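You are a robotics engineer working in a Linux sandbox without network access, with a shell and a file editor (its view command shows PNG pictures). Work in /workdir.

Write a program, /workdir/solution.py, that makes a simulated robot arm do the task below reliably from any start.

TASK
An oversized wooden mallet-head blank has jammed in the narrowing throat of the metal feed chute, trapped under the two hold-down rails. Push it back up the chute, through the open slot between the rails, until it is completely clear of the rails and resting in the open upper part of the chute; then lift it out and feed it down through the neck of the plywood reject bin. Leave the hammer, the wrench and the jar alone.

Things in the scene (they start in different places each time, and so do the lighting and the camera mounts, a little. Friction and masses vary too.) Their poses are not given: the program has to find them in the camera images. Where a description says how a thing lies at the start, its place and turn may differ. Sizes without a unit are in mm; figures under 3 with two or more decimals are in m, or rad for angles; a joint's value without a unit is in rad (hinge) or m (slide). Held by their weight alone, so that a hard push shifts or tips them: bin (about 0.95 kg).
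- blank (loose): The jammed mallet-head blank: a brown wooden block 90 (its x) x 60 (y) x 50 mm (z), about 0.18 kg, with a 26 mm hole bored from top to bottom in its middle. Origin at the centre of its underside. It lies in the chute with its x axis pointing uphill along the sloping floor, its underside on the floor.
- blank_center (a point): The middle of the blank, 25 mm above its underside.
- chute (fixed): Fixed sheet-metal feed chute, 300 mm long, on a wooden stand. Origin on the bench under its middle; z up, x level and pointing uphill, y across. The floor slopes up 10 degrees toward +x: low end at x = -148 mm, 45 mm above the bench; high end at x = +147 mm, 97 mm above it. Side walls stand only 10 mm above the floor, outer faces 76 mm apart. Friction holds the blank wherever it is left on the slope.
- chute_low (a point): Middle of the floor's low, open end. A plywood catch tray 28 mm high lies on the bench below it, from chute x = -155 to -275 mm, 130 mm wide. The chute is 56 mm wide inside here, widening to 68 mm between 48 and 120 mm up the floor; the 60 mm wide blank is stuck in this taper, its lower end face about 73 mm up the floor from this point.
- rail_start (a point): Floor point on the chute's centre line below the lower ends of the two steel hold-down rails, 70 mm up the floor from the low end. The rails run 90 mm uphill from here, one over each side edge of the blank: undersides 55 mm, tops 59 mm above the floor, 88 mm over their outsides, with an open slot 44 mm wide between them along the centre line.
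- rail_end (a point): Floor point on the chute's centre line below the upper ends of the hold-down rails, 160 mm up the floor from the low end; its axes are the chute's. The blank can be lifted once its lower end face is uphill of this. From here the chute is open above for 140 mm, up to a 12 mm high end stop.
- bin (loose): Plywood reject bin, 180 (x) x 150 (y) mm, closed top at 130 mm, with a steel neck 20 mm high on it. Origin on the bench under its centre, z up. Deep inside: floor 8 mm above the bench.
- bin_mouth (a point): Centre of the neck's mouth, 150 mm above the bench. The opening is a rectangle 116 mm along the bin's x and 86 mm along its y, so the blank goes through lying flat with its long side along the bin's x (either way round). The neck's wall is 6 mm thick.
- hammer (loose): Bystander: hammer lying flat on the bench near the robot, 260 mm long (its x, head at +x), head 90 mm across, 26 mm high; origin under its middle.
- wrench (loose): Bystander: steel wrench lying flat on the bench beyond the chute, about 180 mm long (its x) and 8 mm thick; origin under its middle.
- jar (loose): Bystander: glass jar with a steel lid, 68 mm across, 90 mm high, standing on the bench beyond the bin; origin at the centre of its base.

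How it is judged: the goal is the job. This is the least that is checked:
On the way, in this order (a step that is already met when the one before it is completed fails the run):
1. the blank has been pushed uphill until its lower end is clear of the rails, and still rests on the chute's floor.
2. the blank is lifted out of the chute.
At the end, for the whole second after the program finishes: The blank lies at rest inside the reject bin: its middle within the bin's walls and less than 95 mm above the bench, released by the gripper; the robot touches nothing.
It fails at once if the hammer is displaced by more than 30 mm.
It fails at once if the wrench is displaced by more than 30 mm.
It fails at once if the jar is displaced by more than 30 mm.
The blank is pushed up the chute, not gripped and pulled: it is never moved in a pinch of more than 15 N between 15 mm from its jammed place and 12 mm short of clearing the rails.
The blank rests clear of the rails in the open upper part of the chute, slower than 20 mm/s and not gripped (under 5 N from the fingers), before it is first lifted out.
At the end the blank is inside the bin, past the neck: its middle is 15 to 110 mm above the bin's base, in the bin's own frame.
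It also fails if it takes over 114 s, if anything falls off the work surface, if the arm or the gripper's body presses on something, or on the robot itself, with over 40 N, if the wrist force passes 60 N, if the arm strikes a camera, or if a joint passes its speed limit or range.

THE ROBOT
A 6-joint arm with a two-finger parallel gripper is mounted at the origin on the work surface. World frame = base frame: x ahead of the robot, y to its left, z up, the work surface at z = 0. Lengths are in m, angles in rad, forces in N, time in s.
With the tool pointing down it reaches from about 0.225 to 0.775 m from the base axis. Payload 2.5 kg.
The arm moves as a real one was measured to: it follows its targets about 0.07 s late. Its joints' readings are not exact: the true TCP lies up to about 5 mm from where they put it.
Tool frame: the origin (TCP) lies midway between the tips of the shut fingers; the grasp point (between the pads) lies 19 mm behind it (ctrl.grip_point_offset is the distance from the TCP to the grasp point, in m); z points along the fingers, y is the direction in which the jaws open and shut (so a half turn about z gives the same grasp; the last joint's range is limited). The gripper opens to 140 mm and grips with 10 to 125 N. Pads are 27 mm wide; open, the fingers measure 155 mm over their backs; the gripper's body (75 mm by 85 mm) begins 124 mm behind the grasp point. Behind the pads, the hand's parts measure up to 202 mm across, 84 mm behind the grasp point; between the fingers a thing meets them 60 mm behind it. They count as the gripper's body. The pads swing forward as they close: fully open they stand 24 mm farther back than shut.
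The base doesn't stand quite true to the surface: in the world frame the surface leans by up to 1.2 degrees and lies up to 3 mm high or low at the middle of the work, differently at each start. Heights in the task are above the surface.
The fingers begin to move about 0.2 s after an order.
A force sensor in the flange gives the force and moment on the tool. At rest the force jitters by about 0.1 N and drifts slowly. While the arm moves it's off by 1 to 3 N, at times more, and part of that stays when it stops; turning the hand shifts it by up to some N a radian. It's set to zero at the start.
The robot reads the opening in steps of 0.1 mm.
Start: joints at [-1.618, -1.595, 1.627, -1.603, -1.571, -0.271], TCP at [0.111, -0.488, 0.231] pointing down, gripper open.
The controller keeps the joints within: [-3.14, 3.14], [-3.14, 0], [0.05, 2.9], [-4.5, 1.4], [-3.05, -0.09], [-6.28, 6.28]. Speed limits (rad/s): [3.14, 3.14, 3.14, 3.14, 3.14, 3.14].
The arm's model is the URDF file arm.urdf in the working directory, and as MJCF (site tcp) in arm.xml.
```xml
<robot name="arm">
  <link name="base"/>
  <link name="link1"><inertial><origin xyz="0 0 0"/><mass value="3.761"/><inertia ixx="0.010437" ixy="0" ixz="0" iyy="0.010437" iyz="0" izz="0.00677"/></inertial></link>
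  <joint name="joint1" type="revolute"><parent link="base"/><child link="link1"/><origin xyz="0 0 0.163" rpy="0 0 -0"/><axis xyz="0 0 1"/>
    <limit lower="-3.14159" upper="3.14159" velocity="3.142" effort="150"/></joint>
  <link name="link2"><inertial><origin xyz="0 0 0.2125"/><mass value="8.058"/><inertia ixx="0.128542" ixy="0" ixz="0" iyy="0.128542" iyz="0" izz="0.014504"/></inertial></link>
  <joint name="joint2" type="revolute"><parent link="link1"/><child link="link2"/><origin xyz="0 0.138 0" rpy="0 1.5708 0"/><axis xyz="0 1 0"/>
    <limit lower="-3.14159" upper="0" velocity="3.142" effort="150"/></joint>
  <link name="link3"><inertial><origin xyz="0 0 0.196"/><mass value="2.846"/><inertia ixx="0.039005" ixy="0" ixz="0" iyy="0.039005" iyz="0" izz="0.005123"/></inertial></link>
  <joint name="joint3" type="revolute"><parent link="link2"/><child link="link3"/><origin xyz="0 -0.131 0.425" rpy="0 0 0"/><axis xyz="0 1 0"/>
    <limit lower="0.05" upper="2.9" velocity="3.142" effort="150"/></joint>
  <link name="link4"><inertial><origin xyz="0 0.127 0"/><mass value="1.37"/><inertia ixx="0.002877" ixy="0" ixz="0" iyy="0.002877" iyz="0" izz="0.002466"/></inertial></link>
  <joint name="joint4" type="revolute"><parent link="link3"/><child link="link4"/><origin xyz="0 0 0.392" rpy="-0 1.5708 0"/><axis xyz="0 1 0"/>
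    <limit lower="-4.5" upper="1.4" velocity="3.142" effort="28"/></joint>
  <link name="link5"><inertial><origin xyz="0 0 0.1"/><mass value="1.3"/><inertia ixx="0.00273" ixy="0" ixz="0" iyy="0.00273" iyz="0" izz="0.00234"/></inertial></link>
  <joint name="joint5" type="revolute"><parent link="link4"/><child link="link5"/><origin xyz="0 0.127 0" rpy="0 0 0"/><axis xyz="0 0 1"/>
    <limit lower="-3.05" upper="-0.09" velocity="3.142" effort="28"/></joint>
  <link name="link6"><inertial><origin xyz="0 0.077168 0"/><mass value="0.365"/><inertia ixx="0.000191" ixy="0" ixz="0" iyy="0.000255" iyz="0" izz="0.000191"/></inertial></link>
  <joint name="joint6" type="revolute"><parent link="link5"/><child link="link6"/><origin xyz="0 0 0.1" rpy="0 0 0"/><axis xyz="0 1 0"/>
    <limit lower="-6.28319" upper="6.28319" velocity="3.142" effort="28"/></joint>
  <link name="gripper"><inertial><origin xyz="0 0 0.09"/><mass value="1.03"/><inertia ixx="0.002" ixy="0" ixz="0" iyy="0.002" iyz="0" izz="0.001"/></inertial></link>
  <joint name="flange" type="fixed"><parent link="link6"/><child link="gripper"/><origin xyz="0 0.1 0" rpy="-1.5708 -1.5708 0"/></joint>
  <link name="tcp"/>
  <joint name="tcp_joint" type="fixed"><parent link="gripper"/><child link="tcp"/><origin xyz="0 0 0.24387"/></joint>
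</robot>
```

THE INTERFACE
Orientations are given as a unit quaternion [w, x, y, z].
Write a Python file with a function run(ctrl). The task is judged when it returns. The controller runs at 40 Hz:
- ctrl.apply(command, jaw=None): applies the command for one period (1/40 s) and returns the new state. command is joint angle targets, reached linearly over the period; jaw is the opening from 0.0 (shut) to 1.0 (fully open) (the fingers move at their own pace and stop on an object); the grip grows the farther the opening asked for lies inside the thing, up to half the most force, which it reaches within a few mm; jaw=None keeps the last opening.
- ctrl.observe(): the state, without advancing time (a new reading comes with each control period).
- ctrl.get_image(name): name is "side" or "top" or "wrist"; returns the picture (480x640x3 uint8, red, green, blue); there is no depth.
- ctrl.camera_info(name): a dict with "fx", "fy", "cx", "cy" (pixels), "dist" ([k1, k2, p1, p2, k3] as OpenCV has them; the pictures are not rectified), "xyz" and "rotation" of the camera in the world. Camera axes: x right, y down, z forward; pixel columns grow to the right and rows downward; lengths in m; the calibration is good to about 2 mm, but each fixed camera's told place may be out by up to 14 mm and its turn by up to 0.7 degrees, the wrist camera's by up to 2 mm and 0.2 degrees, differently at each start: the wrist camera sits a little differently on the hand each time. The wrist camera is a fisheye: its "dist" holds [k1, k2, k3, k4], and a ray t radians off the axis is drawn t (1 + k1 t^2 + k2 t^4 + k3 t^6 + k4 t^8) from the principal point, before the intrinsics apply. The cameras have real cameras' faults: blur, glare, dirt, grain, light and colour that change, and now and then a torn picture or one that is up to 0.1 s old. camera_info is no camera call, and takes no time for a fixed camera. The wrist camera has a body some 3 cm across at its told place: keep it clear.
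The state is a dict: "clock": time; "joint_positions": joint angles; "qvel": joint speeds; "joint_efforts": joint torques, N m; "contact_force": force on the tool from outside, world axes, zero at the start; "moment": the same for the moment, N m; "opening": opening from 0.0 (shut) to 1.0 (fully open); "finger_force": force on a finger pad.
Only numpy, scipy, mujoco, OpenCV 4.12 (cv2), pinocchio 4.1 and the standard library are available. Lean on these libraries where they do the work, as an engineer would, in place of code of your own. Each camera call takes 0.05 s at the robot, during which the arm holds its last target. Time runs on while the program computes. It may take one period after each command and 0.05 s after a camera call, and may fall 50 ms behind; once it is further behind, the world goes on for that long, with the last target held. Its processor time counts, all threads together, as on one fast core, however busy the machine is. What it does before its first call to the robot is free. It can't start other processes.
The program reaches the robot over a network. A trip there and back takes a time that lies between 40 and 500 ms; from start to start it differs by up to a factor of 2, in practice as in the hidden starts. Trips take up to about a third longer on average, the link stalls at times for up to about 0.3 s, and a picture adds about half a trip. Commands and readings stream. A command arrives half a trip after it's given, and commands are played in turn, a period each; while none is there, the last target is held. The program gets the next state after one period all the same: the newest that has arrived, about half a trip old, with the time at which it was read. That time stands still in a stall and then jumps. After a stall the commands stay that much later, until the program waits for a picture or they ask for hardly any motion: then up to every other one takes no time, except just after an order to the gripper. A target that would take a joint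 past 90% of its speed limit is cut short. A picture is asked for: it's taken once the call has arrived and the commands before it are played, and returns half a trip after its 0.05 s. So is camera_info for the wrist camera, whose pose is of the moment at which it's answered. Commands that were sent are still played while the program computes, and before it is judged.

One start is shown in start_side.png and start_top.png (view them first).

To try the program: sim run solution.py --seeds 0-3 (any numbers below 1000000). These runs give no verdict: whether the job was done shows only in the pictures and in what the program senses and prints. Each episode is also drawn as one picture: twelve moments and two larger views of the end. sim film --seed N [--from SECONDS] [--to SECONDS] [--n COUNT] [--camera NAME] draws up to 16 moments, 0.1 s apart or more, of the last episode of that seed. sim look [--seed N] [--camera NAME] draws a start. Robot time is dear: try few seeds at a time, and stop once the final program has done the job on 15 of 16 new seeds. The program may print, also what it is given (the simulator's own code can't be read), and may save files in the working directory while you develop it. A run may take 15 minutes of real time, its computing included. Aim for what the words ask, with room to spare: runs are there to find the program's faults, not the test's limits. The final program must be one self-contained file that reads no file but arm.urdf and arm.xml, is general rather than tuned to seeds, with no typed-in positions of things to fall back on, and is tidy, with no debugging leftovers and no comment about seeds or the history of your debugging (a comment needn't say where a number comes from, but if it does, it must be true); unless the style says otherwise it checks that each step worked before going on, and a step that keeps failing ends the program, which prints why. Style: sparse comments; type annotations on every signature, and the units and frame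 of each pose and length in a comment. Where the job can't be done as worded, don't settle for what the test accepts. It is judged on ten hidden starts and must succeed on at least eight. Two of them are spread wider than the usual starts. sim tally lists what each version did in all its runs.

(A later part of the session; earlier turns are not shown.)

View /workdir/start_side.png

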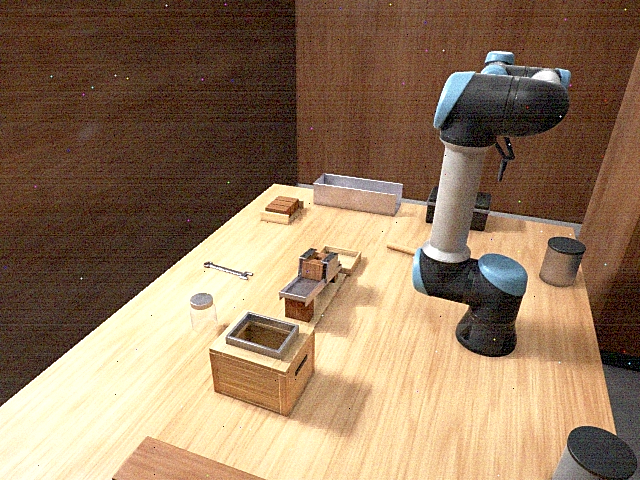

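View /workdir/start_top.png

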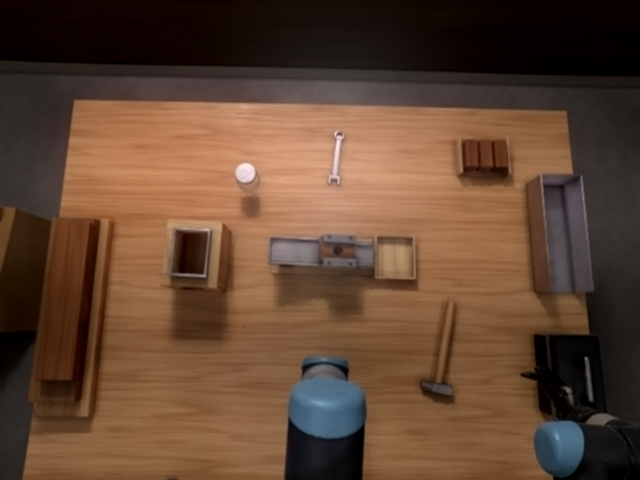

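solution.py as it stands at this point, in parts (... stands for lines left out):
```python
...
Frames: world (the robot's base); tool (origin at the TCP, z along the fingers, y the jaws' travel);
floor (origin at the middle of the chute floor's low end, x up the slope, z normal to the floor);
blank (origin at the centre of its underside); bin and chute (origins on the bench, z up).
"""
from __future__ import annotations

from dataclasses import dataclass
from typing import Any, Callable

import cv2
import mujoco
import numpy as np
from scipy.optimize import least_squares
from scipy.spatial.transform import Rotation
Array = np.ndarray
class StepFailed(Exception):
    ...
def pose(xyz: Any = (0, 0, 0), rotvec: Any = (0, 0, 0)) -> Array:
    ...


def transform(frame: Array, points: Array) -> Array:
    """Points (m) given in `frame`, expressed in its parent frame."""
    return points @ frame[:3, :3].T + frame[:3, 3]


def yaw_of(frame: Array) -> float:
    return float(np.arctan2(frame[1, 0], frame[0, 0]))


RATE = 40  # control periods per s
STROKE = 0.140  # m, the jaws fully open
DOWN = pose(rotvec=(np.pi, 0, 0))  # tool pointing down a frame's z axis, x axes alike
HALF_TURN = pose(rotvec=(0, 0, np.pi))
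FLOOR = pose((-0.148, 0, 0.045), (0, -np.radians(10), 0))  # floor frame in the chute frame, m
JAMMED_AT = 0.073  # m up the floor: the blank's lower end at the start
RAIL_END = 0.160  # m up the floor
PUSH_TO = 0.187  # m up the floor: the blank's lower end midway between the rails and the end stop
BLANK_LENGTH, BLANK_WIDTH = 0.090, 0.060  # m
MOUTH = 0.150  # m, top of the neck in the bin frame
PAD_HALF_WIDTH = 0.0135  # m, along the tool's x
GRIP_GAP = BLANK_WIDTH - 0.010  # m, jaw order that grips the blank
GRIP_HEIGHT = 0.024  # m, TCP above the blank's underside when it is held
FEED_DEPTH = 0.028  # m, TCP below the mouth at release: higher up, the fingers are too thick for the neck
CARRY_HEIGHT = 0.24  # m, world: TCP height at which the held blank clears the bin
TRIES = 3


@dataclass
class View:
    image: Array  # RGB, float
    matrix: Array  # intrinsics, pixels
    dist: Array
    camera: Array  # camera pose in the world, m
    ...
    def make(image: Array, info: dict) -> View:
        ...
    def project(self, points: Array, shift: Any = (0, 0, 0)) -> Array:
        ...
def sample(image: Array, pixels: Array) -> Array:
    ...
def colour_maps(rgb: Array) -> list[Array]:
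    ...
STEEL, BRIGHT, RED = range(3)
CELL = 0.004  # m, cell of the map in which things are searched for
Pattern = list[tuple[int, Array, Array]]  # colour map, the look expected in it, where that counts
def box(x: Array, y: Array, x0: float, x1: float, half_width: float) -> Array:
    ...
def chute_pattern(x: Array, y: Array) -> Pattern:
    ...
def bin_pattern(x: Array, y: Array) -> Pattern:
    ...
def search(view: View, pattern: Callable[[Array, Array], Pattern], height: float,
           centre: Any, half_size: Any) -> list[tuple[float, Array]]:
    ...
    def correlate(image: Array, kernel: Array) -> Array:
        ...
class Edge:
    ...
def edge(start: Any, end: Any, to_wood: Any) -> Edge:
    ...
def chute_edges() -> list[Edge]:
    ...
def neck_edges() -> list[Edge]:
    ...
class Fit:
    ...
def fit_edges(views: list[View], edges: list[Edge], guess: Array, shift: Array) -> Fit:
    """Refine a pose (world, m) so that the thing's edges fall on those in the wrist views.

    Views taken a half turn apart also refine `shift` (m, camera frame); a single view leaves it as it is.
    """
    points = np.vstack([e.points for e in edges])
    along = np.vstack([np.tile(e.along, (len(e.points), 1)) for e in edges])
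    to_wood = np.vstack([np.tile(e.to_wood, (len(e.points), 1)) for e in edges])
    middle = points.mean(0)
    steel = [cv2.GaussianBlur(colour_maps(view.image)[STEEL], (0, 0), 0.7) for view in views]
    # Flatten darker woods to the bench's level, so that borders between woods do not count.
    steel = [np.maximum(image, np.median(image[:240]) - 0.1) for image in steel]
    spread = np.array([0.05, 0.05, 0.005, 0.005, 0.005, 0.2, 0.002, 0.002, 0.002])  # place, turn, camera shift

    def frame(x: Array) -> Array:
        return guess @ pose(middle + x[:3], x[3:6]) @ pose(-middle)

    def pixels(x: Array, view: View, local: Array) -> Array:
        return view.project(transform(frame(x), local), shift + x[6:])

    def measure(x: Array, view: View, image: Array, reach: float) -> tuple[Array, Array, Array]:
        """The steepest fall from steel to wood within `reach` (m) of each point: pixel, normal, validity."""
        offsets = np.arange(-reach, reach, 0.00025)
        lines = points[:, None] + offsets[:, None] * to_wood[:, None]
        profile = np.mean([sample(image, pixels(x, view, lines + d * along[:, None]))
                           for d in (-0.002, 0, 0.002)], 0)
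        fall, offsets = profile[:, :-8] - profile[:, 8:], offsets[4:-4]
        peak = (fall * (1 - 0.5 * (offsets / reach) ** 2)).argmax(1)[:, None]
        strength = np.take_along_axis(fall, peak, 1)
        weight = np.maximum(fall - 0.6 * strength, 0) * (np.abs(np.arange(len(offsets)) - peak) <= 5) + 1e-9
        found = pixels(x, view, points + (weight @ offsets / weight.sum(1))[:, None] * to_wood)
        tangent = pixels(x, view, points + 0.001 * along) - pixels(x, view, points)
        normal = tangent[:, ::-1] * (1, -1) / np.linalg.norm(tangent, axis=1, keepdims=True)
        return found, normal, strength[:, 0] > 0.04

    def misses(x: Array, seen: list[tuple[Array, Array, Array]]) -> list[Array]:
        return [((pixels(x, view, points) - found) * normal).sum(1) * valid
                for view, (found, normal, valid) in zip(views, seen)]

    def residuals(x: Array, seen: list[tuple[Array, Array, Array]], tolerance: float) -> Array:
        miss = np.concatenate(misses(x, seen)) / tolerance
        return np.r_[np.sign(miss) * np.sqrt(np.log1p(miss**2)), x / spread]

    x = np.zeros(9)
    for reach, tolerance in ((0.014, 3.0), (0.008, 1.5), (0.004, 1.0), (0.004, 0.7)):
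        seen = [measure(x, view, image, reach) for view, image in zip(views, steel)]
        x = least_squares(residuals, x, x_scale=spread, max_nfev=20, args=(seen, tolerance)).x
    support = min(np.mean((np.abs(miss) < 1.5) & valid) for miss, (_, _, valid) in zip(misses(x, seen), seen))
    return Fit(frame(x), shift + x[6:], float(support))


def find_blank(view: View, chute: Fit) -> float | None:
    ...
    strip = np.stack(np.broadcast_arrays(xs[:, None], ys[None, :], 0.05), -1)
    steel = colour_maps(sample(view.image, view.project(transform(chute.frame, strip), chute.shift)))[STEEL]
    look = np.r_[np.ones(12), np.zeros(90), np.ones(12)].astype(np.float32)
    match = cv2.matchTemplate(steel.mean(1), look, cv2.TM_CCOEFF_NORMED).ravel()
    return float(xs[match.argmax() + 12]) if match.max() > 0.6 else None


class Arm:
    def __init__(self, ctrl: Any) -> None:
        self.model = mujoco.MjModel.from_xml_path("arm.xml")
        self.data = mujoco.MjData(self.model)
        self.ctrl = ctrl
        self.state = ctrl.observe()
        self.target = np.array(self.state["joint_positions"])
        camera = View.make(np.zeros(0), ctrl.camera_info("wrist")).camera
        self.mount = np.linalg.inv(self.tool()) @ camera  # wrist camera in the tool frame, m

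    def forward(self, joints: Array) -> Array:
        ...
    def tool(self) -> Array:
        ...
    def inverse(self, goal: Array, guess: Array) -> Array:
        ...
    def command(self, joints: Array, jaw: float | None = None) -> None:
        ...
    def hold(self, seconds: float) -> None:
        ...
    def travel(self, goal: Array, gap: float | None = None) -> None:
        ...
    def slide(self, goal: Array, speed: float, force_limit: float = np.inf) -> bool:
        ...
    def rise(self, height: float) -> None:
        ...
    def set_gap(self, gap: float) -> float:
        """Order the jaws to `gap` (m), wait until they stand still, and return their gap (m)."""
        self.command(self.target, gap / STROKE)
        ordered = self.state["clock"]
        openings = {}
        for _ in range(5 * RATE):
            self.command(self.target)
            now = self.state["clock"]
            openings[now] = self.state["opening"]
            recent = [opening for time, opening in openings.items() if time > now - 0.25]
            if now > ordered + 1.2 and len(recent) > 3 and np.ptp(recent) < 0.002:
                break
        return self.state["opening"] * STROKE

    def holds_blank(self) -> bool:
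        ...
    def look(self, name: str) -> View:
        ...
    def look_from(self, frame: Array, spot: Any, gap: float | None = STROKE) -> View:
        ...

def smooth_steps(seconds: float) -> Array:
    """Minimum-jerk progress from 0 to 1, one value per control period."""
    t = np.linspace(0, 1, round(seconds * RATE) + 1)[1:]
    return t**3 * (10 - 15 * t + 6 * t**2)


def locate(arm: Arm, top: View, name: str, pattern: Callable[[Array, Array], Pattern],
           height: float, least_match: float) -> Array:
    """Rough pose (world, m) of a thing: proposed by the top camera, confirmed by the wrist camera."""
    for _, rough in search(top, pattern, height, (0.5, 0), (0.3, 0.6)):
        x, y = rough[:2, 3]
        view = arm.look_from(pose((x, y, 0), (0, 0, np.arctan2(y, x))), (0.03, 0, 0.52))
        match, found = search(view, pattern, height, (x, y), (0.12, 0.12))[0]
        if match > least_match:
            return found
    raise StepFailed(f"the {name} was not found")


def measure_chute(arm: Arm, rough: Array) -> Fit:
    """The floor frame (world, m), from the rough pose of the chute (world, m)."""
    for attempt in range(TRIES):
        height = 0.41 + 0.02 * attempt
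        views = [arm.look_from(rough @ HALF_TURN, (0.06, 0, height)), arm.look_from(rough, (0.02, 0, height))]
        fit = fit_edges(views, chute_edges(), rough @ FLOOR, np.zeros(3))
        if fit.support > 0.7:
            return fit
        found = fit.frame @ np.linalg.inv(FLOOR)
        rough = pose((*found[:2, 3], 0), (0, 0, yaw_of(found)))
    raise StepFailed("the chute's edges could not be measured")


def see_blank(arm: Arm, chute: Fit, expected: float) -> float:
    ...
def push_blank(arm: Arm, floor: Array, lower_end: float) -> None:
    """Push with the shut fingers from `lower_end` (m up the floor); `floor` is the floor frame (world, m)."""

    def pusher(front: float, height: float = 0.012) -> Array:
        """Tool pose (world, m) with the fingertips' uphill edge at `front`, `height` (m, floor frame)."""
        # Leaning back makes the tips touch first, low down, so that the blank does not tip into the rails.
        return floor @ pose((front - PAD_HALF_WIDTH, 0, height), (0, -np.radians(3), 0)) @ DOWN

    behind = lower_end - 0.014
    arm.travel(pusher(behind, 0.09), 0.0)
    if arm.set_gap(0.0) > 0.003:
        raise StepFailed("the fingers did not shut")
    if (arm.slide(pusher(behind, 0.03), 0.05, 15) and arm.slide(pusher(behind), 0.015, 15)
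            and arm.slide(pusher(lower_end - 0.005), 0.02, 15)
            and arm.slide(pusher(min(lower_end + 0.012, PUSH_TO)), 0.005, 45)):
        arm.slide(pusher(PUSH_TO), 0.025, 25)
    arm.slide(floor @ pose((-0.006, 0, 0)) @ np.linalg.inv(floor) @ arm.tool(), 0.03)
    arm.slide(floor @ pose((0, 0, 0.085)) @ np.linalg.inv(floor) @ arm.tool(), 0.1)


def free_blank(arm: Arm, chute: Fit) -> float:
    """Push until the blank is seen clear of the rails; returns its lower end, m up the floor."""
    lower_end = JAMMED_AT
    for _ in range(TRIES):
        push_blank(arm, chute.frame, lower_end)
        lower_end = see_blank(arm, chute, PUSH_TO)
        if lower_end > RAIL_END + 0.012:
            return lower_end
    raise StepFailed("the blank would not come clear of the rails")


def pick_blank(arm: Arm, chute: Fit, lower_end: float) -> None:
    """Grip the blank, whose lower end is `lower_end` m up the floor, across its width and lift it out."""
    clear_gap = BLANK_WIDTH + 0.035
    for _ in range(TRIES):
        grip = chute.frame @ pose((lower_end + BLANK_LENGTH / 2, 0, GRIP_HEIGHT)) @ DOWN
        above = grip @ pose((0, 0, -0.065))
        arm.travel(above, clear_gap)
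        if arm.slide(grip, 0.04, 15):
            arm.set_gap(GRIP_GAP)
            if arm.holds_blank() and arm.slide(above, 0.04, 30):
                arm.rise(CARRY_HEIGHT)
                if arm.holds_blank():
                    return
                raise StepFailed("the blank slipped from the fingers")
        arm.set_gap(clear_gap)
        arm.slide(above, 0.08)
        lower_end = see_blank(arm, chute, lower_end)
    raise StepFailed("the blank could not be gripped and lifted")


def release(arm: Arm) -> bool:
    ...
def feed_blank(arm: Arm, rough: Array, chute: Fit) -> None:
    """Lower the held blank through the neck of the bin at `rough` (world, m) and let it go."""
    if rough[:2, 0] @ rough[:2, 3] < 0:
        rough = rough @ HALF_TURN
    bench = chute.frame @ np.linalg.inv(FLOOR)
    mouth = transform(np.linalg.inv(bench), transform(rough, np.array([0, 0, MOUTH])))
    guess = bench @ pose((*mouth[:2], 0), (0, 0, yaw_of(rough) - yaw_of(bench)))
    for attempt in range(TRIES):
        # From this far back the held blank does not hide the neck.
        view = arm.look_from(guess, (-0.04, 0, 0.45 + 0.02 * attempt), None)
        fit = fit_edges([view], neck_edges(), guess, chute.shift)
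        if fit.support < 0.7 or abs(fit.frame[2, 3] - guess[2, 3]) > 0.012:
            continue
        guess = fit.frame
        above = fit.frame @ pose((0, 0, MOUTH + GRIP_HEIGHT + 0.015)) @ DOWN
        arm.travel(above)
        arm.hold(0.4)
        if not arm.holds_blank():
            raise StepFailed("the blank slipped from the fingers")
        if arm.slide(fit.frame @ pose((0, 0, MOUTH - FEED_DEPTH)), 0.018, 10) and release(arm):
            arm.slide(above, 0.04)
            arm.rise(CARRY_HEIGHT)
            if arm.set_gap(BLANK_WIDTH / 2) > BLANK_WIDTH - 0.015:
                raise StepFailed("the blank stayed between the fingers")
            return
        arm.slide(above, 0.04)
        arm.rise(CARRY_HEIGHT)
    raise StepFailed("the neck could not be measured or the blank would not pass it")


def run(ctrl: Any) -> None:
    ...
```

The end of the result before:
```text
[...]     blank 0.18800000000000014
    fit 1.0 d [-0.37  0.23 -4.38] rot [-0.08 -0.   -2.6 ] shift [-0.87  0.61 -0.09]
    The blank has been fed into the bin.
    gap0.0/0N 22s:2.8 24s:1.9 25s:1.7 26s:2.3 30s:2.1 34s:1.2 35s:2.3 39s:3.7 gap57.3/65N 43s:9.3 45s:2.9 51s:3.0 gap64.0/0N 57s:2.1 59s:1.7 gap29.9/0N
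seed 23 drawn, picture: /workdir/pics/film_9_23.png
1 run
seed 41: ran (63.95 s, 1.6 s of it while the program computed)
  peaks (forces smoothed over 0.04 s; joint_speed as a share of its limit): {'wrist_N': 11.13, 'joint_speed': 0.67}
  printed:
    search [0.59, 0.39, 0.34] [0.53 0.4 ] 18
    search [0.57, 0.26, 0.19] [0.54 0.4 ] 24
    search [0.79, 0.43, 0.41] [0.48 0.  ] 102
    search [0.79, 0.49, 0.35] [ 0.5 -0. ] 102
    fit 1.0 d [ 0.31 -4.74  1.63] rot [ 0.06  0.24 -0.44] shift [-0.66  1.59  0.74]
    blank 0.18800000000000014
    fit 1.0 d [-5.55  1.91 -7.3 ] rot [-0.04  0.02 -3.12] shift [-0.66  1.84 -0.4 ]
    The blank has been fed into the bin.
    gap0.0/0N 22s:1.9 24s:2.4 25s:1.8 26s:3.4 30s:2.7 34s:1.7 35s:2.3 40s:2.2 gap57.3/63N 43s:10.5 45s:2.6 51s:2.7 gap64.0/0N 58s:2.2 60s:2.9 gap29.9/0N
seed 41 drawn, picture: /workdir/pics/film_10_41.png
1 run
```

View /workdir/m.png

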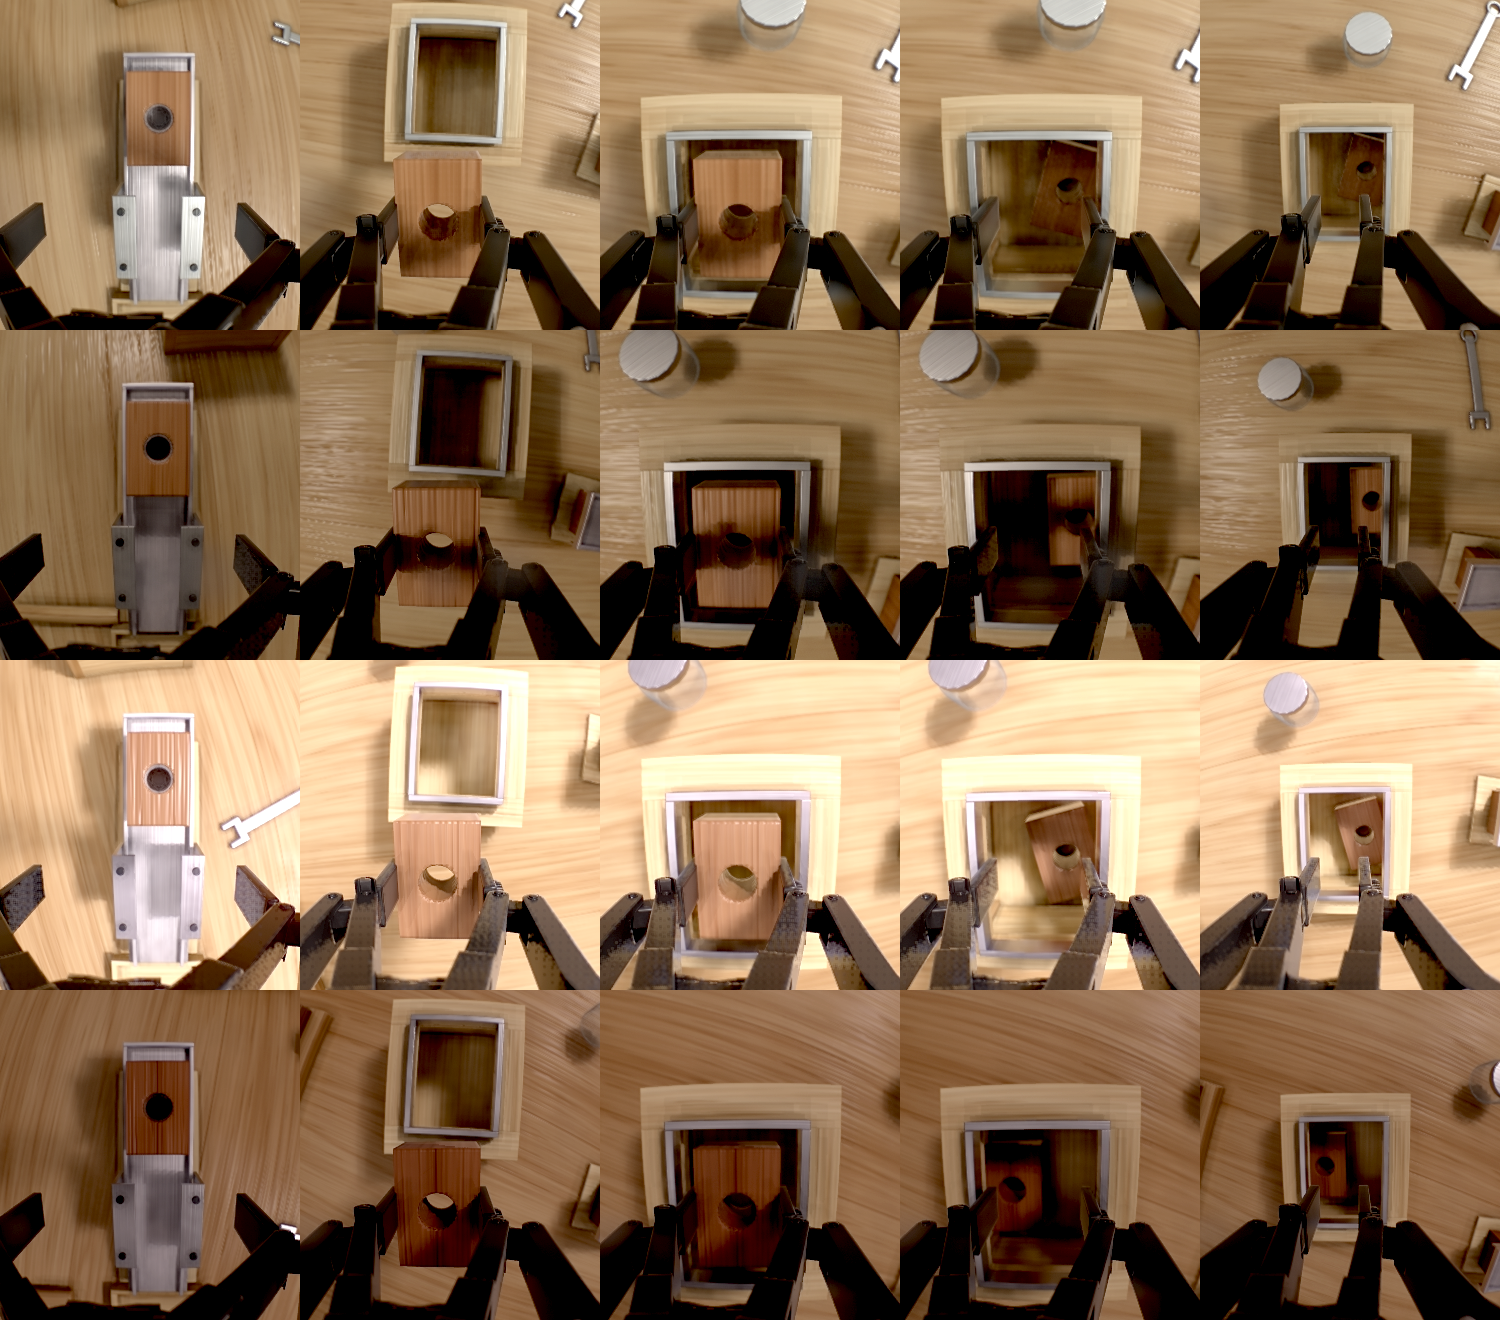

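```bash
cd /workdir; python - <<'EOF'
s=open('solution.py').read()
a=s.index("def locate(");b=s.index("def measure_chute")
s=s[:a]+'''def locate(arm: Arm, top: View, name: str, pattern: Callable[[Array, Array], Pattern],
           height: float, least_match: float) -> Array:
    """Rough pose (world, m) of a thing whose pattern lies `height` (m) above the bench."""

    def proposals() -> Iterator[tuple[float, Array]]:
        yield search(top, pattern, height, *WORK_AREA)[0]
        # Glare can blind the top camera; the wrist camera then surveys the whole area from high up.
        overview = arm.look_from(pose(), (0.43, 0, 0.66))
        yield from search(overview, pattern, height, *WORK_AREA)

    for _, rough in proposals():
        x, y = rough[:2, 3]
        bearing = pose(rotvec=(0, 0, np.arctan2(y, x)))
        view = arm.look_from(bearing, (min(np.hypot(x, y) + 0.03, 0.78), 0, 0.52))
        match, found = search(view, pattern, height, (x, y), (0.12, 0.12))[0]
        if match > least_match:
            return found
    raise StepFailed(f"the {name} was not found")


'''+s[b:]
s=s.replace("Any, Callable","Any, Callable, Iterator")
s=s.replace("TRIES = 3\n","WORK_AREA = (0.5, 0.0), (0.3, 0.6)  # m, world x and y: centre and half size of the reach ahead of the arm\nTRIES = 3\n")
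s=s.replace("guess[2, 3]) > 0.012","guess[2, 3]) > 0.016")
s=s.replace("""    spread = np.array([0.05, 0.05, 0.005, 0.005, 0.005, 0.2, 0.002, 0.002, 0.002])  # place, turn, camera shift
""","""    # Expected size of each unknown: translation (m) and rotation (rad) from the guess, camera shift (m).
    spread = np.array([0.05, 0.05, 0.005, 0.008, 0.008, 0.2, 0.002, 0.002, 0.002])
""")
s=s.replace('''    def frame(x: Array) -> Array:
''','''    def frame(x: Array) -> Array:
        """The thing's pose in the world, m."""
''').replace('''    def pixels(x: Array, view: View, local: Array) -> Array:
''','''    def pixels(x: Array, view: View, local: Array) -> Array:
        """Pixels of points given in the thing's frame, m."""
''').replace("""class Arm:
""",'''class Arm:
    """Motion, gripper and pictures on top of the controller."""

''').replace("np.ptp(recent) < 0.002","np.ptp(recent) < 0.002").replace('''def yaw_of(frame: Array) -> float:
''','''def yaw_of(frame: Array) -> float:
    """Heading (rad) of a pose's x axis in its parent frame."""
''')
s=s.replace("    dist: Array\n","    dist: Array  # four coefficients for the fisheye, five otherwise\n")
s=s.replace("    behind = lower_end - 0.014\n","    behind = lower_end - 0.014  # m up the floor\n").replace("    clear_gap = BLANK_WIDTH + 0.035\n","    clear_gap = BLANK_WIDTH + 0.035  # m\n")
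old=s[s.index("    if (arm.slide(pusher(behind, 0.03)"):s.index("def free_blank")]
s=s.replace(old,'''    strokes = [(pusher(behind, 0.03), 0.05, 15),  # tool pose (world, m), speed (m/s), force limit (N)
               (pusher(behind), 0.015, 15),
               (pusher(lower_end - 0.005), 0.02, 15),
               (pusher(min(lower_end + 0.012, PUSH_TO)), 0.005, 45),
               (pusher(PUSH_TO), 0.025, 25)]
    for goal, speed, force_limit in strokes:
        if not arm.slide(goal, speed, force_limit):
            break
    arm.slide(pose(-0.006 * floor[:3, 0]) @ arm.tool(), 0.03)
    arm.slide(pose(0.085 * floor[:3, 2]) @ arm.tool(), 0.1)


''')
open('solution.py','w').write(s)
EOF
cat solution.py; (sed 's/yield search(top, pattern, height, \*WORK_AREA)\[0\]/pass/' solution.py; cat dbg_tail.py) > dbg2.py; sim run dbg2.py --seeds 18
```

```text
"""Free the jammed blank from the feed chute and feed it into the reject bin.

Lengths are in m, angles in rad, forces in N, times in s. A pose is a 4x4 matrix.
Frames: world (the robot's base); tool (origin at the TCP, z along the fingers, y the jaws' travel);
floor (origin at the middle of the chute floor's low end, x up the slope, z normal to the floor);
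blank (origin at the centre of its underside); bin and chute (origins on the bench, z up).
"""
from __future__ import annotations

from dataclasses import dataclass
from typing import Any, Callable, Iterator

import cv2
import mujoco
import numpy as np
from scipy.optimize import least_squares
from scipy.spatial.transform import Rotation

Array = np.ndarray


class StepFailed(Exception):
    """A step of the job did not work; the message says why."""


def pose(xyz: Any = (0, 0, 0), rotvec: Any = (0, 0, 0)) -> Array:
    """Pose from a translation (m) and a rotation vector (rad), both in the parent frame."""
    result = np.eye(4)
    result[:3, :3] = Rotation.from_rotvec(rotvec).as_matrix()
    result[:3, 3] = xyz
    return result


def transform(frame: Array, points: Array) -> Array:
    """Points (m) given in `frame`, expressed in its parent frame."""
    return points @ frame[:3, :3].T + frame[:3, 3]


def yaw_of(frame: Array) -> float:
    """Heading (rad) of a pose's x axis in its parent frame."""
    return float(np.arctan2(frame[1, 0], frame[0, 0]))


RATE = 40  # control periods per s
STROKE = 0.140  # m, the jaws fully open
DOWN = pose(rotvec=(np.pi, 0, 0))  # tool pointing down a frame's z axis, x axes alike
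HALF_TURN = pose(rotvec=(0, 0, np.pi))
FLOOR = pose((-0.148, 0, 0.045), (0, -np.radians(10), 0))  # floor frame in the chute frame, m
JAMMED_AT = 0.073  # m up the floor: the blank's lower end at the start
RAIL_END = 0.160  # m up the floor
PUSH_TO = 0.187  # m up the floor: the blank's lower end midway between the rails and the end stop
BLANK_LENGTH, BLANK_WIDTH = 0.090, 0.060  # m
MOUTH = 0.150  # m, top of the neck in the bin frame
PAD_HALF_WIDTH = 0.0135  # m, along the tool's x
GRIP_GAP = BLANK_WIDTH - 0.010  # m, jaw order that grips the blank
GRIP_HEIGHT = 0.024  # m, TCP above the blank's underside when it is held
FEED_DEPTH = 0.028  # m, TCP below the mouth at release: higher up, the fingers are too thick for the neck
CARRY_HEIGHT = 0.24  # m, world: TCP height at which the held blank clears the bin
WORK_AREA = (0.5, 0.0), (0.3, 0.6)  # m, world x and y: centre and half size of the reach ahead of the arm
TRIES = 3


@dataclass
class View:
    image: Array  # RGB, float
    matrix: Array  # intrinsics, pixels
    dist: Array  # four coefficients for the fisheye, five otherwise
    camera: Array  # camera pose in the world, m

    @staticmethod
    def make(image: Array, info: dict) -> View:
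        matrix = np.array([[info["fx"], 0, info["cx"]], [0, info["fy"], info["cy"]], [0, 0, 1]])
        rotvec = Rotation.from_quat(np.roll(info["rotation"], -1)).as_rotvec()
        return View(image.astype(np.float32), matrix, np.asarray(info["dist"], float), pose(info["xyz"], rotvec))

    def project(self, points: Array, shift: Any = (0, 0, 0)) -> Array:
        """Pixels of world points (m), with the camera moved by `shift` (m, camera frame)."""
        local = (transform(np.linalg.inv(self.camera), points) - shift).reshape(-1, 1, 3)
        lens = cv2.fisheye if len(self.dist) == 4 else cv2
        pixels = lens.projectPoints(local, np.zeros(3), np.zeros(3), self.matrix, self.dist)[0]
        return pixels.reshape(*points.shape[:-1], 2)


def sample(image: Array, pixels: Array) -> Array:
    return cv2.remap(image, pixels.astype(np.float32), None, cv2.INTER_LINEAR, borderMode=cv2.BORDER_REPLICATE)


def colour_maps(rgb: Array) -> list[Array]:
    """Steeliness (blue against yellow), brightness and redness, on a log scale."""
    tint = np.float32([20, 12, 6])  # keeps black shadows from looking like grey steel
    red, green, blue = np.moveaxis(np.log(rgb + tint), -1, 0)
    return [blue - (red + green) / 2, (red + green + blue) / 3, red - green]


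STEEL, BRIGHT, RED = range(3)
CELL = 0.004  # m, cell of the map in which things are searched for
Pattern = list[tuple[int, Array, Array]]  # colour map, the look expected in it, where that counts


def box(x: Array, y: Array, x0: float, x1: float, half_width: float) -> Array:
    """Soft mask of a rectangle symmetric about y = 0; all in m, in the thing's frame."""
    inside = np.minimum(np.minimum(x - x0, x1 - x), half_width - np.abs(y))
    return np.clip(inside / CELL + 0.5, 0, 1)


def chute_pattern(x: Array, y: Array) -> Pattern:
    """The chute with the jammed blank from above; x and y in m, chute frame."""
    metal = np.maximum(box(x, y, -0.148, 0.147, 0.038), box(x, y, -0.089, 0.0, 0.044))
    blank = box(x, y, -0.085, 0.003, 0.022)
    return [(STEEL, metal - blank, box(x, y, -0.18, 0.18, 0.07)), (RED, blank, box(x, y, -0.14, 0.14, 0.04))]


def bin_pattern(x: Array, y: Array) -> Pattern:
    """The bin's steel neck round its dark mouth from above; x and y in m, bin frame."""
    mouth = box(x, y, -0.058, 0.058, 0.043)
    lid = box(x, y, -0.088, 0.088, 0.073)
    return [(STEEL, box(x, y, -0.065, 0.065, 0.05) - mouth, lid), (BRIGHT, -mouth, lid)]


def search(view: View, pattern: Callable[[Array, Array], Pattern], height: float,
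           centre: Any, half_size: Any) -> list[tuple[float, Array]]:
    """The three best matches of a pattern lying at `height` (m, world), as (correlation, world pose in m).

    `centre` and `half_size` (m, world x and y) give the area searched.
    """
    half_kernel = 49
    xs, ys = (np.arange(c - h - half_kernel * CELL, c + h + half_kernel * CELL, CELL)
              for c, h in zip(centre, half_size))
    grid = np.stack(np.broadcast_arrays(xs[:, None], ys[None, :], height), -1)
    maps = colour_maps(sample(cv2.GaussianBlur(view.image, (0, 0), 0.7), view.project(grid)))
    u, v = (np.indices((2 * half_kernel + 1,) * 2) - half_kernel) * CELL

    def correlate(image: Array, kernel: Array) -> Array:
        return cv2.matchTemplate(image, kernel.astype(np.float32), cv2.TM_CCORR)

    yaws = np.radians(np.arange(0, 360, 6))
    scores = []
    for yaw in yaws:
        parts = []
        for channel, look, weight in pattern(np.cos(yaw) * u + np.sin(yaw) * v, np.cos(yaw) * v - np.sin(yaw) * u):
            weight = weight / weight.sum()
            look = look - (look * weight).sum()
            variance = correlate(maps[channel] ** 2, weight) - correlate(maps[channel], weight) ** 2
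            spread = np.sqrt((np.maximum(variance, 0) + 0.04**2) * (look**2 * weight).sum())
            parts.append(correlate(maps[channel], look * weight) / spread)
        scores.append(np.mean(parts, 0))
    best, best_yaw = np.max(scores, 0), yaws[np.argmax(scores, 0)]
    places = grid[half_kernel:-half_kernel, half_kernel:-half_kernel, :2]
    reach = np.linalg.norm(places, axis=-1)
    best[(reach < 0.28) | (reach > 0.8)] = -1
    matches = []
    for _ in range(3):
        cell = np.unravel_index(best.argmax(), best.shape)
        matches.append((float(best[cell]), pose((*places[cell], 0), (0, 0, best_yaw[cell]))))
        best[np.linalg.norm(places - places[cell], axis=-1) < 0.1] = -1
    return matches


@dataclass
class Edge:
    """Points along a straight border between steel and wood; m, in the thing's frame."""
    points: Array
    along: Array  # unit vector along the border
    to_wood: Array  # unit vector across it


def edge(start: Any, end: Any, to_wood: Any) -> Edge:
    """Edge between two points (m, in the thing's frame), sampled every 6 mm."""
    span = np.subtract(end, start)
    length = np.linalg.norm(span)
    return Edge(np.linspace(start, end, round(length / 0.006) + 1), span / length, np.array(to_wood, float))


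def chute_edges() -> list[Edge]:
    """Outline of the rails, the side walls and both ends; m, floor frame."""
    edges = [edge((0, -0.02, 0), (0, 0.02, 0), (-1, 0, 0)),
             edge((0.304, -0.03, 0.012), (0.304, 0.03, 0.012), (1, 0, 0))]
    for side in (-1, 1):
        edges += [edge((0.078, side * 0.044, 0.059), (0.152, side * 0.044, 0.059), (0, side, 0)),
                  edge((0.080, side * 0.022, 0.055), (0.152, side * 0.022, 0.055), (0, -side, 0)),
                  edge((0.190, side * 0.038, 0.010), (0.294, side * 0.038, 0.010), (0, side, 0))]
    return edges


def neck_edges() -> list[Edge]:
    """Outer border of the neck's top face; m, bin frame."""
    edges = []
    for side in (-1, 1):
        edges += [edge((side * 0.064, -0.042, MOUTH), (side * 0.064, 0.042, MOUTH), (side, 0, 0)),
                  edge((-0.057, side * 0.049, MOUTH), (0.057, side * 0.049, MOUTH), (0, side, 0))]
    return edges


@dataclass
class Fit:
    frame: Array  # pose in the world, m
    shift: Array  # error of the wrist camera's told place; m, camera frame
    support: float  # share of the edge points that agree, in the worst view


def fit_edges(views: list[View], edges: list[Edge], guess: Array, shift: Array) -> Fit:
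    """Refine a pose (world, m) so that the thing's edges fall on those in the wrist views.

    Views taken a half turn apart also refine `shift` (m, camera frame); a single view leaves it as it is.
    """
    points = np.vstack([e.points for e in edges])
    along = np.vstack([np.tile(e.along, (len(e.points), 1)) for e in edges])
    to_wood = np.vstack([np.tile(e.to_wood, (len(e.points), 1)) for e in edges])
    middle = points.mean(0)
    steel = [cv2.GaussianBlur(colour_maps(view.image)[STEEL], (0, 0), 0.7) for view in views]
    # Flatten darker woods to the bench's level, so that borders between woods do not count.
    steel = [np.maximum(image, np.median(image[:240]) - 0.1) for image in steel]
    # Expected size of each unknown: translation (m) and rotation (rad) from the guess, camera shift (m).
    spread = np.array([0.05, 0.05, 0.005, 0.008, 0.008, 0.2, 0.002, 0.002, 0.002])

    def frame(x: Array) -> Array:
        """The thing's pose in the world, m."""
        return guess @ pose(middle + x[:3], x[3:6]) @ pose(-middle)

    def pixels(x: Array, view: View, local: Array) -> Array:
        """Pixels of points given in the thing's frame, m."""
        return view.project(transform(frame(x), local), shift + x[6:])

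    def measure(x: Array, view: View, image: Array, reach: float) -> tuple[Array, Array, Array]:
        """The steepest fall from steel to wood within `reach` (m) of each point: pixel, normal, validity."""
        offsets = np.arange(-reach, reach, 0.00025)
        lines = points[:, None] + offsets[:, None] * to_wood[:, None]
        profile = np.mean([sample(image, pixels(x, view, lines + d * along[:, None]))
                           for d in (-0.002, 0, 0.002)], 0)
        fall, offsets = profile[:, :-8] - profile[:, 8:], offsets[4:-4]
        peak = (fall * (1 - 0.5 * (offsets / reach) ** 2)).argmax(1)[:, None]
        strength = np.take_along_axis(fall, peak, 1)
        weight = np.maximum(fall - 0.6 * strength, 0) * (np.abs(np.arange(len(offsets)) - peak) <= 5) + 1e-9
        found = pixels(x, view, points + (weight @ offsets / weight.sum(1))[:, None] * to_wood)
        tangent = pixels(x, view, points + 0.001 * along) - pixels(x, view, points)
        normal = tangent[:, ::-1] * (1, -1) / np.linalg.norm(tangent, axis=1, keepdims=True)
        return found, normal, strength[:, 0] > 0.04

    def misses(x: Array, seen: list[tuple[Array, Array, Array]]) -> list[Array]:
        return [((pixels(x, view, points) - found) * normal).sum(1) * valid
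                for view, (found, normal, valid) in zip(views, seen)]

    def residuals(x: Array, seen: list[tuple[Array, Array, Array]], tolerance: float) -> Array:
        miss = np.concatenate(misses(x, seen)) / tolerance
        return np.r_[np.sign(miss) * np.sqrt(np.log1p(miss**2)), x / spread]

    x = np.zeros(9)
    for reach, tolerance in ((0.014, 3.0), (0.008, 1.5), (0.004, 1.0), (0.004, 0.7)):
        seen = [measure(x, view, image, reach) for view, image in zip(views, steel)]
        x = least_squares(residuals, x, x_scale=spread, max_nfev=20, args=(seen, tolerance)).x
    support = min(np.mean((np.abs(miss) < 1.5) & valid) for miss, (_, _, valid) in zip(misses(x, seen), seen))
    return Fit(frame(x), shift + x[6:], float(support))


def find_blank(view: View, chute: Fit) -> float | None:
    """How far up the floor (m) the blank's lower end lies, or None if it is not seen in the chute."""
    xs = np.arange(0.03, 0.32, 0.001)
    ys = np.array([-0.018, -0.016, -0.014, 0.014, 0.016, 0.018])
    strip = np.stack(np.broadcast_arrays(xs[:, None], ys[None, :], 0.05), -1)
    steel = colour_maps(sample(view.image, view.project(transform(chute.frame, strip), chute.shift)))[STEEL]
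    look = np.r_[np.ones(12), np.zeros(90), np.ones(12)].astype(np.float32)
    match = cv2.matchTemplate(steel.mean(1), look, cv2.TM_CCOEFF_NORMED).ravel()
    return float(xs[match.argmax() + 12]) if match.max() > 0.6 else None


class Arm:
    """Motion, gripper and pictures on top of the controller."""

    def __init__(self, ctrl: Any) -> None:
        self.model = mujoco.MjModel.from_xml_path("arm.xml")
        self.data = mujoco.MjData(self.model)
        self.ctrl = ctrl
        self.state = ctrl.observe()
        self.target = np.array(self.state["joint_positions"])
        camera = View.make(np.zeros(0), ctrl.camera_info("wrist")).camera
        self.mount = np.linalg.inv(self.tool()) @ camera  # wrist camera in the tool frame, m

    def forward(self, joints: Array) -> Array:
        """Tool pose in the world, m."""
        self.data.qpos[:] = joints
        mujoco.mj_kinematics(self.model, self.data)
        result = pose(self.data.site("tcp").xpos)
        result[:3, :3] = self.data.site("tcp").xmat.reshape(3, 3)
        return result

    def tool(self) -> Array:
        """Commanded tool pose in the world, m."""
        return self.forward(self.target)

    def inverse(self, goal: Array, guess: Array) -> Array:
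        """Joint angles near `guess` for a tool pose in the world (m)."""
        joints, jacobian = guess.copy(), np.zeros((6, 6))
        for _ in range(100):
            now = self.forward(joints)
            turn = Rotation.from_matrix(goal[:3, :3] @ now[:3, :3].T).as_rotvec()
            error = np.r_[goal[:3, 3] - now[:3, 3], turn]
            if np.abs(error).max() < 1e-5:
                low, high = self.model.jnt_range.T
                if np.all((joints > low + 0.02) & (joints < high - 0.02)):
                    return joints
                break
            mujoco.mj_comPos(self.model, self.data)
            mujoco.mj_jacSite(self.model, self.data, jacobian[:3], jacobian[3:], self.data.site("tcp").id)
            step = np.linalg.lstsq(jacobian, error, rcond=None)[0]
            joints += step * min(1, 0.3 / np.abs(step).max())
        raise StepFailed(f"the arm cannot reach {goal[:3, 3].round(3)}")

    def command(self, joints: Array, jaw: float | None = None) -> None:
        self.target = joints
        self.state = self.ctrl.apply(joints, jaw)

    def hold(self, seconds: float) -> None:
        for _ in range(round(seconds * RATE)):
            self.command(self.target)

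    def travel(self, goal: Array, gap: float | None = None) -> None:
        """Free move in joint space to a tool pose in the world (m), setting the jaws to `gap` (m) on the way."""
        start, now = self.target, self.tool()
        guess = start.copy()
        guess[0] += np.arctan2(goal[1, 3], goal[0, 3]) - np.arctan2(now[1, 3], now[0, 3])
        guess[5] += yaw_of(self.forward(guess)) - yaw_of(goal)
        guess[5] = min(guess[5] + 2 * np.pi * np.arange(-2, 3),
                       key=lambda angle: abs(angle - start[5]) + 0.3 * abs(angle) + 10 * (abs(angle) > 5))
        end = self.inverse(goal, guess)
        seconds = 0.7 + (np.abs(end - start) / [0.9, 0.7, 0.7, 0.9, 0.9, 1.5]).max()
        for part in smooth_steps(seconds):
            self.command(start + part * (end - start), None if gap is None else gap / STROKE)

    def slide(self, goal: Array, speed: float, force_limit: float = np.inf) -> bool:
        """Straight move at `speed` (m/s) to the place of `goal` (world, m), without turning the tool.

        Returns False, having backed off, if the force changes by more than `force_limit` (N).
        """
        start = self.tool()
        way = goal[:3, 3] - start[:3, 3]
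        pace = np.convolve(np.ones(1 + int(np.linalg.norm(way) / speed * RATE)), np.hanning(14))
        rest = np.array(self.state["contact_force"])
        path, strikes = [self.target], 0
        for part in np.cumsum(pace) / pace.sum():
            path.append(self.inverse(pose(part * way) @ start, self.target))
            self.command(path[-1])
            strikes = strikes + 1 if np.linalg.norm(self.state["contact_force"] - rest) > force_limit else 0
            if strikes >= 2:
                for joints in path[:-RATE:-2]:
                    self.command(joints)
                return False
        return True

    def rise(self, height: float) -> None:
        """Straight up until the TCP is at least at `height` (m, world)."""
        now = self.tool()
        self.slide(pose((0, 0, max(0.0, height - now[2, 3]))) @ now, 0.12)

    def set_gap(self, gap: float) -> float:
        """Order the jaws to `gap` (m), wait until they stand still, and return their gap (m)."""
        self.command(self.target, gap / STROKE)
        ordered = self.state["clock"]
        openings = {}
        for _ in range(5 * RATE):
            self.command(self.target)
            now = self.state["clock"]
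            openings[now] = self.state["opening"]
            recent = [opening for time, opening in openings.items() if time > now - 0.25]
            if now > ordered + 1.2 and len(recent) > 3 and np.ptp(recent) < 0.002:
                break
        return self.state["opening"] * STROKE

    def holds_blank(self) -> bool:
        return abs(self.state["opening"] * STROKE - BLANK_WIDTH) < 0.006 and self.state["finger_force"] > 5

    def look(self, name: str) -> View:
        self.hold(0.35)
        images = [self.ctrl.get_image(name) for _ in range(2)]
        return View.make(np.mean(images, 0), self.ctrl.camera_info(name))

    def look_from(self, frame: Array, spot: Any, gap: float | None = STROKE) -> View:
        """Wrist picture with the hand pointing down `frame` (world, m) and the camera at `spot` (m) in it."""
        self.travel(frame @ pose(spot) @ DOWN @ pose(-self.mount[:3, 3]), gap)
        return self.look("wrist")


def smooth_steps(seconds: float) -> Array:
    """Minimum-jerk progress from 0 to 1, one value per control period."""
    t = np.linspace(0, 1, round(seconds * RATE) + 1)[1:]
    return t**3 * (10 - 15 * t + 6 * t**2)


def locate(arm: Arm, top: View, name: str, pattern: Callable[[Array, Array], Pattern],
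           height: float, least_match: float) -> Array:
    """Rough pose (world, m) of a thing whose pattern lies `height` (m) above the bench."""

    def proposals() -> Iterator[tuple[float, Array]]:
        yield search(top, pattern, height, *WORK_AREA)[0]
        # Glare can blind the top camera; the wrist camera then surveys the whole area from high up.
        overview = arm.look_from(pose(), (0.43, 0, 0.66))
        yield from search(overview, pattern, height, *WORK_AREA)

    for _, rough in proposals():
        x, y = rough[:2, 3]
        bearing = pose(rotvec=(0, 0, np.arctan2(y, x)))
        view = arm.look_from(bearing, (min(np.hypot(x, y) + 0.03, 0.78), 0, 0.52))
        match, found = search(view, pattern, height, (x, y), (0.12, 0.12))[0]
        if match > least_match:
            return found
    raise StepFailed(f"the {name} was not found")


def measure_chute(arm: Arm, rough: Array) -> Fit:
    """The floor frame (world, m), from the rough pose of the chute (world, m)."""
    for attempt in range(TRIES):
        height = 0.41 + 0.02 * attempt
        views = [arm.look_from(rough @ HALF_TURN, (0.06, 0, height)), arm.look_from(rough, (0.02, 0, height))]
        fit = fit_edges(views, chute_edges(), rough @ FLOOR, np.zeros(3))
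        if fit.support > 0.7:
            return fit
        found = fit.frame @ np.linalg.inv(FLOOR)
        rough = pose((*found[:2, 3], 0), (0, 0, yaw_of(found)))
    raise StepFailed("the chute's edges could not be measured")


def see_blank(arm: Arm, chute: Fit, expected: float) -> float:
    """The blank's lower end (m up the floor), looking down on where it is `expected` (m up the floor)."""
    for attempt in range(TRIES):
        view = arm.look_from(chute.frame, (expected + BLANK_LENGTH / 2 - 0.02 * attempt, 0, 0.33))
        lower_end = find_blank(view, chute)
        if lower_end is not None:
            return lower_end
    raise StepFailed("the blank is not to be seen in the chute")


def push_blank(arm: Arm, floor: Array, lower_end: float) -> None:
    """Push with the shut fingers from `lower_end` (m up the floor); `floor` is the floor frame (world, m)."""

    def pusher(front: float, height: float = 0.012) -> Array:
        """Tool pose (world, m) with the fingertips' uphill edge at `front`, `height` (m, floor frame)."""
        # Leaning back makes the tips touch first, low down, so that the blank does not tip into the rails.
        return floor @ pose((front - PAD_HALF_WIDTH, 0, height), (0, -np.radians(3), 0)) @ DOWN

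    behind = lower_end - 0.014  # m up the floor
    arm.travel(pusher(behind, 0.09), 0.0)
    if arm.set_gap(0.0) > 0.003:
        raise StepFailed("the fingers did not shut")
    strokes = [(pusher(behind, 0.03), 0.05, 15),  # tool pose (world, m), speed (m/s), force limit (N)
               (pusher(behind), 0.015, 15),
               (pusher(lower_end - 0.005), 0.02, 15),
               (pusher(min(lower_end + 0.012, PUSH_TO)), 0.005, 45),
               (pusher(PUSH_TO), 0.025, 25)]
    for goal, speed, force_limit in strokes:
        if not arm.slide(goal, speed, force_limit):
            break
    arm.slide(pose(-0.006 * floor[:3, 0]) @ arm.tool(), 0.03)
    arm.slide(pose(0.085 * floor[:3, 2]) @ arm.tool(), 0.1)


def free_blank(arm: Arm, chute: Fit) -> float:
    """Push until the blank is seen clear of the rails; returns its lower end, m up the floor."""
    lower_end = JAMMED_AT
    for _ in range(TRIES):
        push_blank(arm, chute.frame, lower_end)
        lower_end = see_blank(arm, chute, PUSH_TO)
        if lower_end > RAIL_END + 0.012:
            return lower_end
    raise StepFailed("the blank would not come clear of the rails")


def pick_blank(arm: Arm, chute: Fit, lower_end: float) -> None:
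    """Grip the blank, whose lower end is `lower_end` m up the floor, across its width and lift it out."""
    clear_gap = BLANK_WIDTH + 0.035  # m
    for _ in range(TRIES):
        grip = chute.frame @ pose((lower_end + BLANK_LENGTH / 2, 0, GRIP_HEIGHT)) @ DOWN
        above = grip @ pose((0, 0, -0.065))
        arm.travel(above, clear_gap)
        if arm.slide(grip, 0.04, 15):
            arm.set_gap(GRIP_GAP)
            if arm.holds_blank() and arm.slide(above, 0.04, 30):
                arm.rise(CARRY_HEIGHT)
                if arm.holds_blank():
                    return
                raise StepFailed("the blank slipped from the fingers")
        arm.set_gap(clear_gap)
        arm.slide(above, 0.08)
        lower_end = see_blank(arm, chute, lower_end)
    raise StepFailed("the blank could not be gripped and lifted")


def release(arm: Arm) -> bool:
    """Open by the few mm that the neck leaves room for; if the fingers do not come free, grip again."""
    arm.set_gap(BLANK_WIDTH + 0.004)
    if arm.state["finger_force"] < 5:
        return True
    arm.set_gap(GRIP_GAP)
    return False


def feed_blank(arm: Arm, rough: Array, chute: Fit) -> None:
    """Lower the held blank through the neck of the bin at `rough` (world, m) and let it go."""
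    if rough[:2, 0] @ rough[:2, 3] < 0:
        rough = rough @ HALF_TURN
    bench = chute.frame @ np.linalg.inv(FLOOR)
    mouth = transform(np.linalg.inv(bench), transform(rough, np.array([0, 0, MOUTH])))
    guess = bench @ pose((*mouth[:2], 0), (0, 0, yaw_of(rough) - yaw_of(bench)))
    for attempt in range(TRIES):
        # From this far back the held blank does not hide the neck.
        view = arm.look_from(guess, (-0.04, 0, 0.45 + 0.02 * attempt), None)
        fit = fit_edges([view], neck_edges(), guess, chute.shift)
        if fit.support < 0.7 or abs(fit.frame[2, 3] - guess[2, 3]) > 0.016:
            continue
        guess = fit.frame
        above = fit.frame @ pose((0, 0, MOUTH + GRIP_HEIGHT + 0.015)) @ DOWN
        arm.travel(above)
        arm.hold(0.4)
        if not arm.holds_blank():
            raise StepFailed("the blank slipped from the fingers")
        if arm.slide(fit.frame @ pose((0, 0, MOUTH - FEED_DEPTH)), 0.018, 10) and release(arm):
            arm.slide(above, 0.04)
            arm.rise(CARRY_HEIGHT)
            if arm.set_gap(BLANK_WIDTH / 2) > BLANK_WIDTH - 0.015:
                raise StepFailed("the blank stayed between the fingers")
            return
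        arm.slide(above, 0.04)
        arm.rise(CARRY_HEIGHT)
    raise StepFailed("the neck could not be measured or the blank would not pass it")


def run(ctrl: Any) -> None:
    cv2.setNumThreads(1)
    arm = Arm(ctrl)
    try:
        top = arm.look("top")
        rough_bin = locate(arm, top, "bin", bin_pattern, MOUTH, 0.42)
        chute = measure_chute(arm, locate(arm, top, "chute", chute_pattern, 0.105, 0.6))
        pick_blank(arm, chute, free_blank(arm, chute))
        feed_blank(arm, rough_bin, chute)
        print("The blank has been fed into the bin.")
    except StepFailed as failure:
        print(f"Stopped: {failure}.")
seed 18: ran (75.25 s, 1.61 s of it while the program computed)
  peaks (forces smoothed over 0.04 s; joint_speed as a share of its limit): {'wrist_N': 9.82, 'joint_speed': 0.68}
  printed:
    search [0.66, 0.38, 0.35] [0.57 0.38] 162
    search [0.57, 0.3, 0.23] [0.57 0.38] 156
    search [0.7, 0.48, 0.47] [ 0.5  -0.18] 90
    search [0.74, 0.37, 0.35] [ 0.49 -0.18] 90
    fit 1.0 d [ 0.03 -1.59 -0.32] rot [-0.28 -0.74  2.05] shift [-0.88  0.24  0.05]
    blank 0.18700000000000014
    fit 1.0 d [-0.43  0.4  -4.74] rot [-0.14 -0.16  2.51] shift [-0.87  0.4  -0.69]
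    The blank has been fed into the bin.
    gap0.0/0N 31s:2.4 33s:2.2 35s:1.4 35s:2.9 39s:1.9 44s:1.9 44s:2.7 49s:3.2 gap57.4/64N 53s:8.5 55s:3.5 62s:3.3 gap64.0/0N 69s:1.7 71s:1.7 gap29.9/0N
seed 18 drawn, picture: /workdir/pics/film_11_18.png
1 run
```

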